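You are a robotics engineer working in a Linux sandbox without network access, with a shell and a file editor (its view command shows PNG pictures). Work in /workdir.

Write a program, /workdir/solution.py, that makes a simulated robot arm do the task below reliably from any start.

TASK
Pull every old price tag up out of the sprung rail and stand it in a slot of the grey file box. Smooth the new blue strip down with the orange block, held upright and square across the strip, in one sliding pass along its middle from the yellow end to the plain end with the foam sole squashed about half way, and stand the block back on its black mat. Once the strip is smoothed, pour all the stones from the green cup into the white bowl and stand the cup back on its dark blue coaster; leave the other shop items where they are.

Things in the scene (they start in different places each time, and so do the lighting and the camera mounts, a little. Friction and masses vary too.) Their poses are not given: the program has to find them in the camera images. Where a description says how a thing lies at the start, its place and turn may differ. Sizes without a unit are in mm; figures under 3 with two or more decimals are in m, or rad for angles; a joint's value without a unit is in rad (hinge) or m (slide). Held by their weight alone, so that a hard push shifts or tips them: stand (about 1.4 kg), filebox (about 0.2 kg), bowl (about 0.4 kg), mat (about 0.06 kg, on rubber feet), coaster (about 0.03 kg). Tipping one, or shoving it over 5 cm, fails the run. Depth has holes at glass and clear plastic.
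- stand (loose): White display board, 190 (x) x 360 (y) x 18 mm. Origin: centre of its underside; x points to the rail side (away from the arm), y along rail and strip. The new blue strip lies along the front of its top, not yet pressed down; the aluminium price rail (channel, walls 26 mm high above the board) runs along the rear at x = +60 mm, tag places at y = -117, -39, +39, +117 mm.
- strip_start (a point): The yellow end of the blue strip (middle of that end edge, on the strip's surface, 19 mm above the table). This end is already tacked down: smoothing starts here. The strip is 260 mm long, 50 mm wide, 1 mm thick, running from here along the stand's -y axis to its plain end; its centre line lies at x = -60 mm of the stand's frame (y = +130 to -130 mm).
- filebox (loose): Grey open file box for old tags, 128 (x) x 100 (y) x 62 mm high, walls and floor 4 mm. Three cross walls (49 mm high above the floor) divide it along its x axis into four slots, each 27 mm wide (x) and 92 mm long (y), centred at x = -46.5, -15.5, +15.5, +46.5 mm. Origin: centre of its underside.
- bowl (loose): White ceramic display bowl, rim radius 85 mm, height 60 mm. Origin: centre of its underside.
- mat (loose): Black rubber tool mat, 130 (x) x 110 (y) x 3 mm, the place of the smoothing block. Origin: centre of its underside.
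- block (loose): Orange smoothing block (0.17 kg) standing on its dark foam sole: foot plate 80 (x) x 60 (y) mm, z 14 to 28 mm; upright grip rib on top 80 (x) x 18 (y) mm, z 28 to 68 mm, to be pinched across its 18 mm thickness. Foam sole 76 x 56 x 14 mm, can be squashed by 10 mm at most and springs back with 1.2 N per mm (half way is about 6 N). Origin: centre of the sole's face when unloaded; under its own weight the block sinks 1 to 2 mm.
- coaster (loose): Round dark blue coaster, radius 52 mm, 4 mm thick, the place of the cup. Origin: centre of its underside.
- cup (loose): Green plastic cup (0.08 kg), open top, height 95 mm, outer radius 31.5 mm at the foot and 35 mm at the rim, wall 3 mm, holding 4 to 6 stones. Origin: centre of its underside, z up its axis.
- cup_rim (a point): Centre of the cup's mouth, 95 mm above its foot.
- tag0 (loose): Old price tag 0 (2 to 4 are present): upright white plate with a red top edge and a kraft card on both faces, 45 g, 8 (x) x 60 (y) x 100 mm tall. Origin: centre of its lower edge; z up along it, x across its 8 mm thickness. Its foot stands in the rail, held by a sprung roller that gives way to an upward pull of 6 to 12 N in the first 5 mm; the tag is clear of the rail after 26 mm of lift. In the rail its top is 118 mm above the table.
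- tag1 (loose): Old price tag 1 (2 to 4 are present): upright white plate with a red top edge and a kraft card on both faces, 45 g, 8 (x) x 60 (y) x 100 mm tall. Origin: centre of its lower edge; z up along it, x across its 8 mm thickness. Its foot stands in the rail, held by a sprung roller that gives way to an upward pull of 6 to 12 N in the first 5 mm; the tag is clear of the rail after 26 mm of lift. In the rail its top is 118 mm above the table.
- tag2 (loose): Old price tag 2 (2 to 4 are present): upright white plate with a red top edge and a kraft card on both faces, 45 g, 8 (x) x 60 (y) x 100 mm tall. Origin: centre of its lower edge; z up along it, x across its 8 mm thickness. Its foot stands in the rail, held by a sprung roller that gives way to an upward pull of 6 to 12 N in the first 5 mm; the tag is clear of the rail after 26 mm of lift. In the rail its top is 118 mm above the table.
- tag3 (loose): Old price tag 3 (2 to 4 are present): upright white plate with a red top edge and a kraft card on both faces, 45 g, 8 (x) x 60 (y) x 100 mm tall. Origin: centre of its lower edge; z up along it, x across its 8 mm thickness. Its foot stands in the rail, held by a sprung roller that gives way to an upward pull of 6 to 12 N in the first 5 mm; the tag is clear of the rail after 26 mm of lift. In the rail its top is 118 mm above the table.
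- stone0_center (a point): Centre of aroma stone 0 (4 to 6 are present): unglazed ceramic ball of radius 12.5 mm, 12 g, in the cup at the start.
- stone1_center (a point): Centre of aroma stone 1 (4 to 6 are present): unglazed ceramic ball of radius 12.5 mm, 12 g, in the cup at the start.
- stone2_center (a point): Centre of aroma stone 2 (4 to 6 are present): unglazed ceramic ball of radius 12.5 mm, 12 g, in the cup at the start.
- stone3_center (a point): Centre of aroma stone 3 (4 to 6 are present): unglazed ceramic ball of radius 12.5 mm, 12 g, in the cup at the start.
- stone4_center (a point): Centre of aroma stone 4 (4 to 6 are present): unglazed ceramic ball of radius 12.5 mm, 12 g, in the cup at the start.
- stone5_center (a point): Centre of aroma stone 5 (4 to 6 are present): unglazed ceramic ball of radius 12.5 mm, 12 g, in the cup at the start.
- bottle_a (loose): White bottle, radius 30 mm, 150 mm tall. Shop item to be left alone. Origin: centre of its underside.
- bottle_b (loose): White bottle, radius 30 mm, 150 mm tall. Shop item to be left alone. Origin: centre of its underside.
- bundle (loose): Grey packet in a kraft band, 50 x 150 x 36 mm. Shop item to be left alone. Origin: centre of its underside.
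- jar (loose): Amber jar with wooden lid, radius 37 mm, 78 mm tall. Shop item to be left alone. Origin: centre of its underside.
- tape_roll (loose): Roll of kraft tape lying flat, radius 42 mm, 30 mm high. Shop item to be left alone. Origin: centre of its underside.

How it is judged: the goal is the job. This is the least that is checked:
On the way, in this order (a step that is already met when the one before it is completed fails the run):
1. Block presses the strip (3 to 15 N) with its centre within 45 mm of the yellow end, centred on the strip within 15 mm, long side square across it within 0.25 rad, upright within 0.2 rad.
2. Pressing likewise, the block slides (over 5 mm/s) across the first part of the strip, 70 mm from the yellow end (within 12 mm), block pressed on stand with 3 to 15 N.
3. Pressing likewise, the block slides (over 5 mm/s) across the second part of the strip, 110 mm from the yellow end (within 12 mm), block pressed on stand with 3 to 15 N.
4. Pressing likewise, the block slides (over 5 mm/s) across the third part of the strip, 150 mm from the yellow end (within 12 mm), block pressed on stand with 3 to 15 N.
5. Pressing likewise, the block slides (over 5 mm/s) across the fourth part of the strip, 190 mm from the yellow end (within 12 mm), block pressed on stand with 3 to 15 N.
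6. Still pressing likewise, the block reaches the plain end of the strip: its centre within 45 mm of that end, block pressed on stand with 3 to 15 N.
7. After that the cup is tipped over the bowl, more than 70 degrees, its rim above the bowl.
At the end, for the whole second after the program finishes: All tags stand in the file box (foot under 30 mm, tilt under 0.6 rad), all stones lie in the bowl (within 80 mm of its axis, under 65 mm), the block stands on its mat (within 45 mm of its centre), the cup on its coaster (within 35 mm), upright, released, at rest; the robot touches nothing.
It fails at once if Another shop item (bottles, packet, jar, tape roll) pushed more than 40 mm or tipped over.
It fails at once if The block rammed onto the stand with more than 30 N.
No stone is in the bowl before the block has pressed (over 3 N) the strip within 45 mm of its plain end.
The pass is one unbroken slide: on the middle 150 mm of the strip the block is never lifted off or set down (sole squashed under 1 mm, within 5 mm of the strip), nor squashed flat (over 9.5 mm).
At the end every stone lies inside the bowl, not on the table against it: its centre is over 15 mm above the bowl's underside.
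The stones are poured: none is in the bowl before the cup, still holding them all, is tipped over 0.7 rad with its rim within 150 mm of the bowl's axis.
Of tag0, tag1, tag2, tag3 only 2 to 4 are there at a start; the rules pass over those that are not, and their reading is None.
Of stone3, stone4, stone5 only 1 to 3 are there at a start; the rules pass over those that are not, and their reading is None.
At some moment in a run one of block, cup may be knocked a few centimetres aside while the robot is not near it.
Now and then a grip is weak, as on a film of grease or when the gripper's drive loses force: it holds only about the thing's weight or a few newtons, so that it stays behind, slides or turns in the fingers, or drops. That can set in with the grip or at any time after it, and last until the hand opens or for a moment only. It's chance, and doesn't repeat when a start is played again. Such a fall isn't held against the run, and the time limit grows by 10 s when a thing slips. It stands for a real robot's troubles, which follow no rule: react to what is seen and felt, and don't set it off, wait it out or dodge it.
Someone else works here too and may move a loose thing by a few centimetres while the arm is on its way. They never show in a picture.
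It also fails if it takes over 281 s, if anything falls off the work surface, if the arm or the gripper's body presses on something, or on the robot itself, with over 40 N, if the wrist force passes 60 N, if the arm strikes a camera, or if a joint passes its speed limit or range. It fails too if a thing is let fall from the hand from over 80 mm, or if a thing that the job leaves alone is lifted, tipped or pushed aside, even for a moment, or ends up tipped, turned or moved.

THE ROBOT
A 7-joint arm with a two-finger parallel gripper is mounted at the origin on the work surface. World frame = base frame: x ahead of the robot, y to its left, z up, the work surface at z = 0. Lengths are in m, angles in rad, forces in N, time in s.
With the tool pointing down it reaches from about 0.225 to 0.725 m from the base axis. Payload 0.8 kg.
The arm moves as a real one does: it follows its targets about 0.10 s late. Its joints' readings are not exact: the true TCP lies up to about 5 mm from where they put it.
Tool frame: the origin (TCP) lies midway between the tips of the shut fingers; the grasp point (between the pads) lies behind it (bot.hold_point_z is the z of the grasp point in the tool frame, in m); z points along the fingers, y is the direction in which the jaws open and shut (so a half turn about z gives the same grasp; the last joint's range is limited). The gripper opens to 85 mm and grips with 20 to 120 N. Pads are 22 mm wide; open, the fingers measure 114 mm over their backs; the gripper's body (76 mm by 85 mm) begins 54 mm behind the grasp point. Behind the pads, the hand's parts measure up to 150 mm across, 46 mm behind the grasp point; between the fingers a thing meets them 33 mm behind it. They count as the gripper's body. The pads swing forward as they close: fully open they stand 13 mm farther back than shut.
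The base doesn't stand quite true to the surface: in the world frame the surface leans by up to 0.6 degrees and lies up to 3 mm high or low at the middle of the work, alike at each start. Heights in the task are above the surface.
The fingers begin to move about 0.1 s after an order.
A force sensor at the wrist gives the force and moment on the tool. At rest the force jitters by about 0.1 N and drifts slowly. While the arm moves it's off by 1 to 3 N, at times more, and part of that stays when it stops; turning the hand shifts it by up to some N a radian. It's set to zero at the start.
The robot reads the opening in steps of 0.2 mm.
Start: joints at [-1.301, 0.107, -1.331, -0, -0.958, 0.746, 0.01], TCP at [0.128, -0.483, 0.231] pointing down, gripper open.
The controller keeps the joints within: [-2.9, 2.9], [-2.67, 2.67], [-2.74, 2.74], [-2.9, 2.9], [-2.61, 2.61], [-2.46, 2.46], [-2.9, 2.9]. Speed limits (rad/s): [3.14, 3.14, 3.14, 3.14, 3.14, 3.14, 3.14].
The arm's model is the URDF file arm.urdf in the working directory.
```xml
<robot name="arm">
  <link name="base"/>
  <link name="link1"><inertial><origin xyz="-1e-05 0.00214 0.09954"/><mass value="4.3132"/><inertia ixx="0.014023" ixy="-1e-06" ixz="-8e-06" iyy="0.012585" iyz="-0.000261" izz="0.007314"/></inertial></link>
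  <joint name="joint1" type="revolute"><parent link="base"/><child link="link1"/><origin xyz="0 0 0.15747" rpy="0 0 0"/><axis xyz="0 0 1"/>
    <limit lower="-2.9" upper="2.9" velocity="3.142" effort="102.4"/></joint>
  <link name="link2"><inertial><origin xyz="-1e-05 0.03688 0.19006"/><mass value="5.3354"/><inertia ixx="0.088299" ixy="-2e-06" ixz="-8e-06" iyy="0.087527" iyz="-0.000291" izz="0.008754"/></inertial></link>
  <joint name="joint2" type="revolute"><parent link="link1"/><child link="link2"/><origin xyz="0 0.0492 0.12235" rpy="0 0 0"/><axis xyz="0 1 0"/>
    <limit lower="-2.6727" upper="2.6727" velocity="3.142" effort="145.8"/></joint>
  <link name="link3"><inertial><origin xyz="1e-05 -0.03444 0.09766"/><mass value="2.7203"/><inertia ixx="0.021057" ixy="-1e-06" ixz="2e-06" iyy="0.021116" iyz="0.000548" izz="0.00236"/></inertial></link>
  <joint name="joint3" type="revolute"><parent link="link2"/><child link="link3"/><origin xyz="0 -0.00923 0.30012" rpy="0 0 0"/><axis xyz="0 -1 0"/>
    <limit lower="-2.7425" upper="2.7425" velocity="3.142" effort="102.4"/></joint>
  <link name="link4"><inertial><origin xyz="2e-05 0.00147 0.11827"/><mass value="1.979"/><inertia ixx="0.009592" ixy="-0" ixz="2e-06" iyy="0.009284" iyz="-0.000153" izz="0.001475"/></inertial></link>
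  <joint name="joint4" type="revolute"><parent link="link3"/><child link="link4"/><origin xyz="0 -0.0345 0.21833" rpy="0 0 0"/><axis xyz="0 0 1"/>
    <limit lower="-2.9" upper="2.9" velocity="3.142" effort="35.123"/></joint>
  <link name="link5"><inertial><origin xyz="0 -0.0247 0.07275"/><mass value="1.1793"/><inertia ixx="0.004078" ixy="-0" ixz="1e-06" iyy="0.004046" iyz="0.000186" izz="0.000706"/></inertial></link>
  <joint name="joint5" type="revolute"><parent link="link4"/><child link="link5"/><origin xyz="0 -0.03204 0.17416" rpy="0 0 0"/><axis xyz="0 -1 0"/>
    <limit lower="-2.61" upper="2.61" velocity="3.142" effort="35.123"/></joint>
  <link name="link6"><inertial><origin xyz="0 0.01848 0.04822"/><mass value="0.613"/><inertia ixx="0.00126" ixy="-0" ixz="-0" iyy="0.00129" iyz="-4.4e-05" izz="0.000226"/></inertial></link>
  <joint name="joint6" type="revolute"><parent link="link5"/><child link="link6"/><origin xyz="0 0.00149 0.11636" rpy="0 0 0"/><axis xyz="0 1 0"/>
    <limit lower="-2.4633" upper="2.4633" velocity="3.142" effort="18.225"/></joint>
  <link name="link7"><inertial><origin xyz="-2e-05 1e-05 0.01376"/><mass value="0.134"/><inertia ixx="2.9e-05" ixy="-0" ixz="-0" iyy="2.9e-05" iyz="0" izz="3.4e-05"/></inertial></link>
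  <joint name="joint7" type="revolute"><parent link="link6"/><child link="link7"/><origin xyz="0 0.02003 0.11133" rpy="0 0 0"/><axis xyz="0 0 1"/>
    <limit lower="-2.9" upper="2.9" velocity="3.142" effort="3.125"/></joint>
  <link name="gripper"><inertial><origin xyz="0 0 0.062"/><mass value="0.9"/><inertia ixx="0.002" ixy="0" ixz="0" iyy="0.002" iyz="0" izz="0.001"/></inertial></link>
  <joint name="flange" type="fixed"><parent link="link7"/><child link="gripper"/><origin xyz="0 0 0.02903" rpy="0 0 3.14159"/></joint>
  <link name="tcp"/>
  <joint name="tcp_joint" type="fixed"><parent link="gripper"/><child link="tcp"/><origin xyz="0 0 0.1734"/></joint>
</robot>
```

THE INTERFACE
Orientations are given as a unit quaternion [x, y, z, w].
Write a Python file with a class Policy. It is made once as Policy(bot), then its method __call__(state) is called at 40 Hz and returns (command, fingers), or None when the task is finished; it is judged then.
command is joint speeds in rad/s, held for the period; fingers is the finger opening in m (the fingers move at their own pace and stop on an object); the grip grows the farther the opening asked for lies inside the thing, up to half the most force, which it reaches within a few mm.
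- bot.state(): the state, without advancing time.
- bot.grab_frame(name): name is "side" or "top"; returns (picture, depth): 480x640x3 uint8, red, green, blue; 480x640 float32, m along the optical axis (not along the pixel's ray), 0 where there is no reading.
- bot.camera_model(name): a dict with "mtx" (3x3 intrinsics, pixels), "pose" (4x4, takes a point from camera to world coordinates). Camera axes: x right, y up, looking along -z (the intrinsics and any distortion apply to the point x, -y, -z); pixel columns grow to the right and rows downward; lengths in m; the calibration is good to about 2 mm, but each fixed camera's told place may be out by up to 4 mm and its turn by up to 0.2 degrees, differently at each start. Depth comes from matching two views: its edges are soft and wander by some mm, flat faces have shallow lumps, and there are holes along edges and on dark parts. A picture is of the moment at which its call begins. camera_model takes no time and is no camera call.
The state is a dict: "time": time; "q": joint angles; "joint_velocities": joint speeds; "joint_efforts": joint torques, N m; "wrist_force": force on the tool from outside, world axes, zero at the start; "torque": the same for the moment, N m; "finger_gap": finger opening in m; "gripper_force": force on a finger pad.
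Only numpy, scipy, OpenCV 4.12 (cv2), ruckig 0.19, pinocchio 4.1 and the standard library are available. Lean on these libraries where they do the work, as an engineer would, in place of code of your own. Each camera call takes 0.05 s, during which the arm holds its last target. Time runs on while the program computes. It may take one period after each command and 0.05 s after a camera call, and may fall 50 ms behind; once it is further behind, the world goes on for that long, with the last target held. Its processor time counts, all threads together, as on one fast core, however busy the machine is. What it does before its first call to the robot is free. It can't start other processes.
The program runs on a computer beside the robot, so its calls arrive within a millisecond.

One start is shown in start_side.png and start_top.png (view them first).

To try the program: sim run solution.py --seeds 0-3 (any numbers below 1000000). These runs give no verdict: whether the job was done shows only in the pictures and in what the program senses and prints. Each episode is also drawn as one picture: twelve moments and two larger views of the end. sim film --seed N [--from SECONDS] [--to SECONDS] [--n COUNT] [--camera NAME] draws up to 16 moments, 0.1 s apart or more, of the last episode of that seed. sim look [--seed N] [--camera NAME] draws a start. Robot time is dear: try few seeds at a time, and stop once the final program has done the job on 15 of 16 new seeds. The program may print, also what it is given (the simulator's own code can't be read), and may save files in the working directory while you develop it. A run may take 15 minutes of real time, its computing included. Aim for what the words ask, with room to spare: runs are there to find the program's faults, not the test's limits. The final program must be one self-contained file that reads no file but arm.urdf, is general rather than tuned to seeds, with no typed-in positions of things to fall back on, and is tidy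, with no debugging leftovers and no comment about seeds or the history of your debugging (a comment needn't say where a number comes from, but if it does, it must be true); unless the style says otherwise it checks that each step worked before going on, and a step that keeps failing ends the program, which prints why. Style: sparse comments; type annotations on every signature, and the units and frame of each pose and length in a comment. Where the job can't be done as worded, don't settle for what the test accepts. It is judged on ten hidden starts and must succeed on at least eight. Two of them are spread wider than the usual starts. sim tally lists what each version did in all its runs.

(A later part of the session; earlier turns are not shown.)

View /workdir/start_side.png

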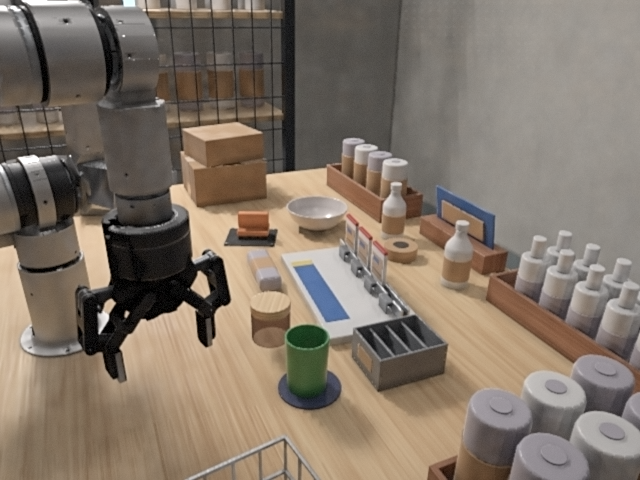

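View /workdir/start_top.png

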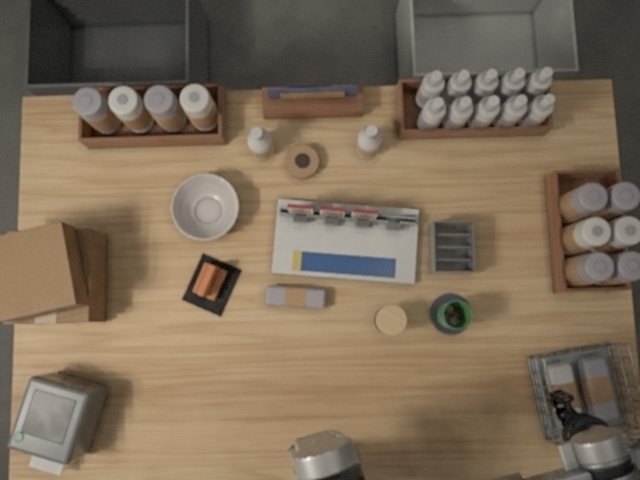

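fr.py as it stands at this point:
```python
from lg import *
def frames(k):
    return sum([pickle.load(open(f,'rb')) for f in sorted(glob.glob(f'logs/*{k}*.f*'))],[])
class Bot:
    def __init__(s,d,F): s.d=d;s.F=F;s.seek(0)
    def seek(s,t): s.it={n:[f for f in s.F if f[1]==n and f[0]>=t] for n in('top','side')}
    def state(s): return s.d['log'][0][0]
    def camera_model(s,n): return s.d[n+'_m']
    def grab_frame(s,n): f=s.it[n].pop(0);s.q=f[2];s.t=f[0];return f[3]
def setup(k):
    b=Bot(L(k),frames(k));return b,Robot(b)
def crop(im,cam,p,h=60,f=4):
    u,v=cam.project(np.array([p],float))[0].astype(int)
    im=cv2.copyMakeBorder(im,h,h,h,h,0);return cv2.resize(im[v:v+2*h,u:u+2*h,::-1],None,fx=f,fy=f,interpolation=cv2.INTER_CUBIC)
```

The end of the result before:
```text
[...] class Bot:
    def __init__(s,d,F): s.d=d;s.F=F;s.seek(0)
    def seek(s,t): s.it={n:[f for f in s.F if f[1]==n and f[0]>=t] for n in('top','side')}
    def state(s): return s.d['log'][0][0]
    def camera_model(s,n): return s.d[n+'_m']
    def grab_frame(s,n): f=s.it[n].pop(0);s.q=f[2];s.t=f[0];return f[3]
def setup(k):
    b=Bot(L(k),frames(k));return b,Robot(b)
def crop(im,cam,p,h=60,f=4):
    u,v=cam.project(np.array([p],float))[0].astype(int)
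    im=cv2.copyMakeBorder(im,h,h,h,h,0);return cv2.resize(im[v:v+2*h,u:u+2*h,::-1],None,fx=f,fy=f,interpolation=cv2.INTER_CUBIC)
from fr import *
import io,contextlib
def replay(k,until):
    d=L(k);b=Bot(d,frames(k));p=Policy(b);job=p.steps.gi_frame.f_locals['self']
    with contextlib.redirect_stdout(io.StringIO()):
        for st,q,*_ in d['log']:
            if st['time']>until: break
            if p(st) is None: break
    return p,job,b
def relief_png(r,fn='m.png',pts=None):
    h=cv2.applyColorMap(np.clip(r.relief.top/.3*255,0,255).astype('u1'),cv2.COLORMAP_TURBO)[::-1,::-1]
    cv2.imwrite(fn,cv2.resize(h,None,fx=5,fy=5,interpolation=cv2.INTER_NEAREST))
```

```bash
cd /workdir && cat lg.py; ls logs/*.pk | tail -30; cat > t9.py <<'E'
from fr import *
import sys
rows=[]
for k in ['28649','28652','28654','28653','11432','16040','17570','20601']:
    d=L(k);F=frames(k);b=Bot(d,F);r=Robot(b)
    ts=np.array([l[0]['time'] for l in d['log']])
    v=r.top.look(2); cup=v.locate(CUP); blk=v.locate(BLOCK)
    tiles=[];pick={}
    for f in F:
        if f[1]!='top':continue
        i=min(len(ts)-1,np.searchsorted(ts,f[0]-0.03)-1); n=d['log'][max(i,0)][4]
        if 'look' in n and 'find' in n and 'stands_on' not in n:
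            if 'return_cup' in n: pick.setdefault('c',f[0])
            if 'return_block' in n: pick.setdefault('m',f[0])
    print(k,pick)
    tend=[f[0] for f in F if f[1]=='top'][-2]
    for t,sh,p in((pick['c'],COASTER,cup),(tend,COASTER,cup),(pick['m'],MAT,blk),(tend,MAT,blk)):
        b.seek(t-1e-6);v=r.top.look(2);own,hid=v.masks(sh);q=v.locate(sh,p)
        print('  ',sh.name,None if q is None else (q-p)[:2,3].round(4), v._search(sh,own,hid,p)[1])
        pic=b.F[[i for i,f in enumerate(F) if f[0]==b.t and f[1]=='top'][0]][3][0]
        m=np.dstack([own*255,hid*120,own*255]).astype('u1')
        tiles+= [crop(pic,r.top,p[:3,3],50,2),crop(m,r.top,p[:3,3],50,2)]
    rows.append(np.hstack(tiles))
cv2.imwrite('m.png',np.vstack(rows))
E
python3 t9.py
```

View /workdir/m.png

```text
import sys,pickle,glob,numpy as np
from solution import *
np.set_printoptions(precision=4,suppress=True,linewidth=200)
def L(k): return pickle.load(open(glob.glob(f'logs/*{k}*.pk')[0],'rb'))
if __name__=='__main__':
    d=L(sys.argv[1]);a=Arm();t0,t1=float(sys.argv[2]),float(sys.argv[3]);n=int(sys.argv[4])
    for st,q,f,b,names in [r for r in d['log'] if t0<=r[0]['time']<=t1][::n]:
        p=a.tcp(q)[:3,3].copy();m=a.tcp(st['q'])[:3,3]
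        print(f"{st['time']:.2f}",(p*1000).round(1),((m-p)*1000).round(1),st['wrist_force'].round(1),f"{f*1000:.0f} {st['finger_gap']*1000:.1f} {st['gripper_force']:.0f}",'/'.join(x for x in names[2:] if x not in('tick','follow')), *( [q.round(2),st['torque'].round(2)] if len(sys.argv)>5 else []))
logs/1799227029_26982.pk
logs/1799227029_26983.pk
logs/1799227675_16781.pk
logs/1799227675_16782.pk
logs/1799227994_28649.pk
logs/1799227994_28652.pk
logs/1799227994_28653.pk
logs/1799227994_28654.pk
logs/1799228249_11432.pk
logs/1799228308_16040.pk
logs/1799228331_17570.pk
logs/1799228366_20601.pk
28649 {}
Traceback (most recent call last):
  File "/workdir/t9.py", line 17, in <module>
    for t,sh,p in((pick['c'],COASTER,cup),(tend,COASTER,cup),(pick['m'],MAT,blk),(tend,MAT,blk)):
                   ~~~~^^^^^
KeyError: 'c'
```

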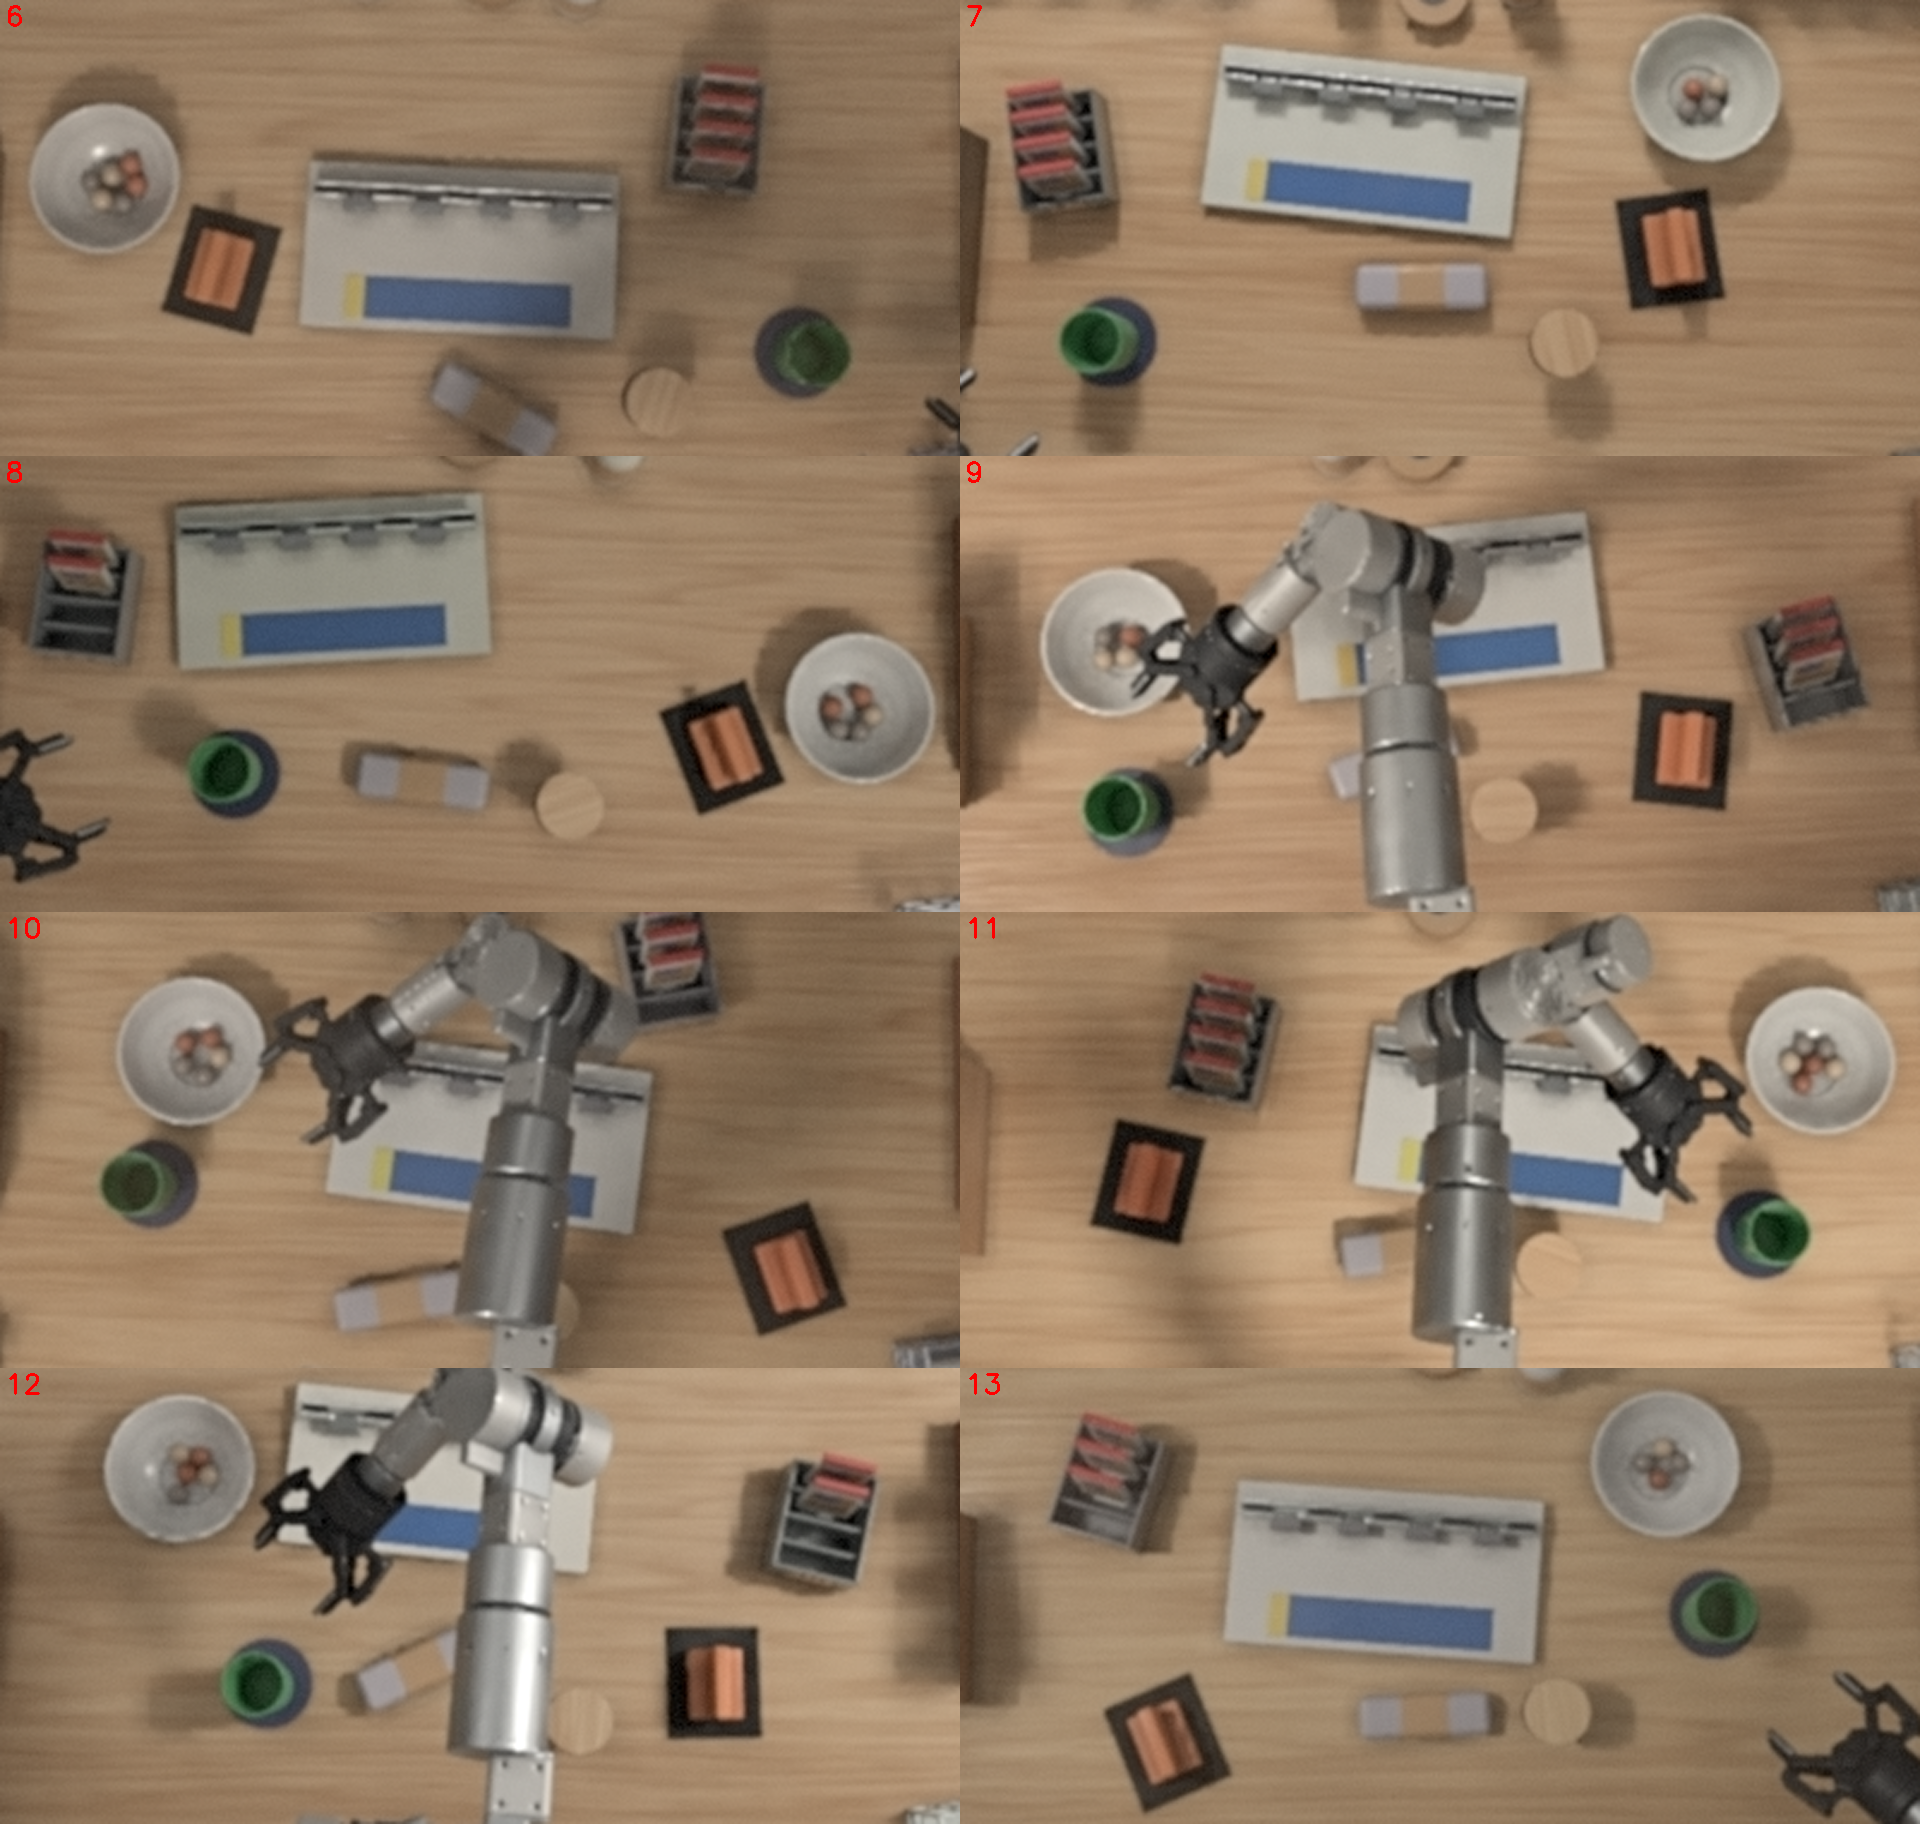

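```bash
cd /workdir && python3 - <<'E'
s=open('t9.py').read()
s=s.replace("np.searchsorted(ts,f[0]-0.03)-1","np.searchsorted(ts,f[0]-0.06)-1")
open('t9.py','w').write(s)
E
python3 t9.py
```

```text
28649 {'m': 120.2083, 'c': 152.65}
   coaster [ 0.0001 -0.006 ] 0.8287484645843506
   coaster [ 0.0003 -0.008 ] 0.3443908393383026
   mat [-0.0113  0.0098] 0.8503036499023438
   mat [-0.013   0.0085] 0.4038993716239929
28652 {'m': 100.2417, 'c': 130.9833}
   coaster [0.0069 0.0096] 0.8524643778800964
   coaster [0.0061 0.0104] 0.4242767095565796
   mat [-0.013   0.0025] 0.8596294522285461
   mat [-0.0134  0.0024] 0.49427977204322815
28654 {'m': 71.1333, 'c': 101.7667}
   coaster [0.0013 0.007 ] 0.8587570190429688
   coaster [0.0013 0.0063] 0.4304710328578949
   mat [-0.0001 -0.0096] 0.866901159286499
   mat [-0.0004 -0.0095] 0.496030330657959
28653 {'m': 83.4833, 'c': 115.9833}
   coaster None 0.17227184772491455
   coaster None 0.3028222620487213
   mat [-0.0049  0.0053] 0.8579340577125549
   mat [-0.0053  0.0052] 0.5149823427200317
11432 {'m': 97.5083, 'c': 127.5}
   coaster [-0.0071  0.0022] 0.8319482803344727
   coaster [-0.0121 -0.0043] 0.30916640162467957
   mat [0.0065 0.0072] 0.836081862449646
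   mat [0.0058 0.009 ] 0.4533475935459137
16040 {'m': 100.0667, 'c': 131.8417}
   coaster [ 0.0005 -0.0023] 0.8539941906929016
   coaster [ 0.0011 -0.0026] 0.46478843688964844
   mat [ 0.0043 -0.0002] 0.838254988193512
   mat [ 0.0036 -0.0001] 0.35505539178848267
17570 {'m': 67.6583, 'c': 95.4083}
   coaster [-0.0061  0.0057] 0.838261604309082
   coaster [-0.0063  0.0052] 0.4045349955558777
   mat [ 0.0048 -0.0028] 0.8706566095352173
   mat [ 0.0048 -0.004 ] 0.5245336294174194
20601 {'m': 84.125, 'c': 113.2917}
   coaster [ 0.0006 -0.0041] 0.84320068359375
   coaster None 0.3159213662147522
   mat [-0.0009  0.0064] 0.8596559762954712
   mat [-0.0039  0.0064] 0.3304252624511719
```

View /workdir/m.png

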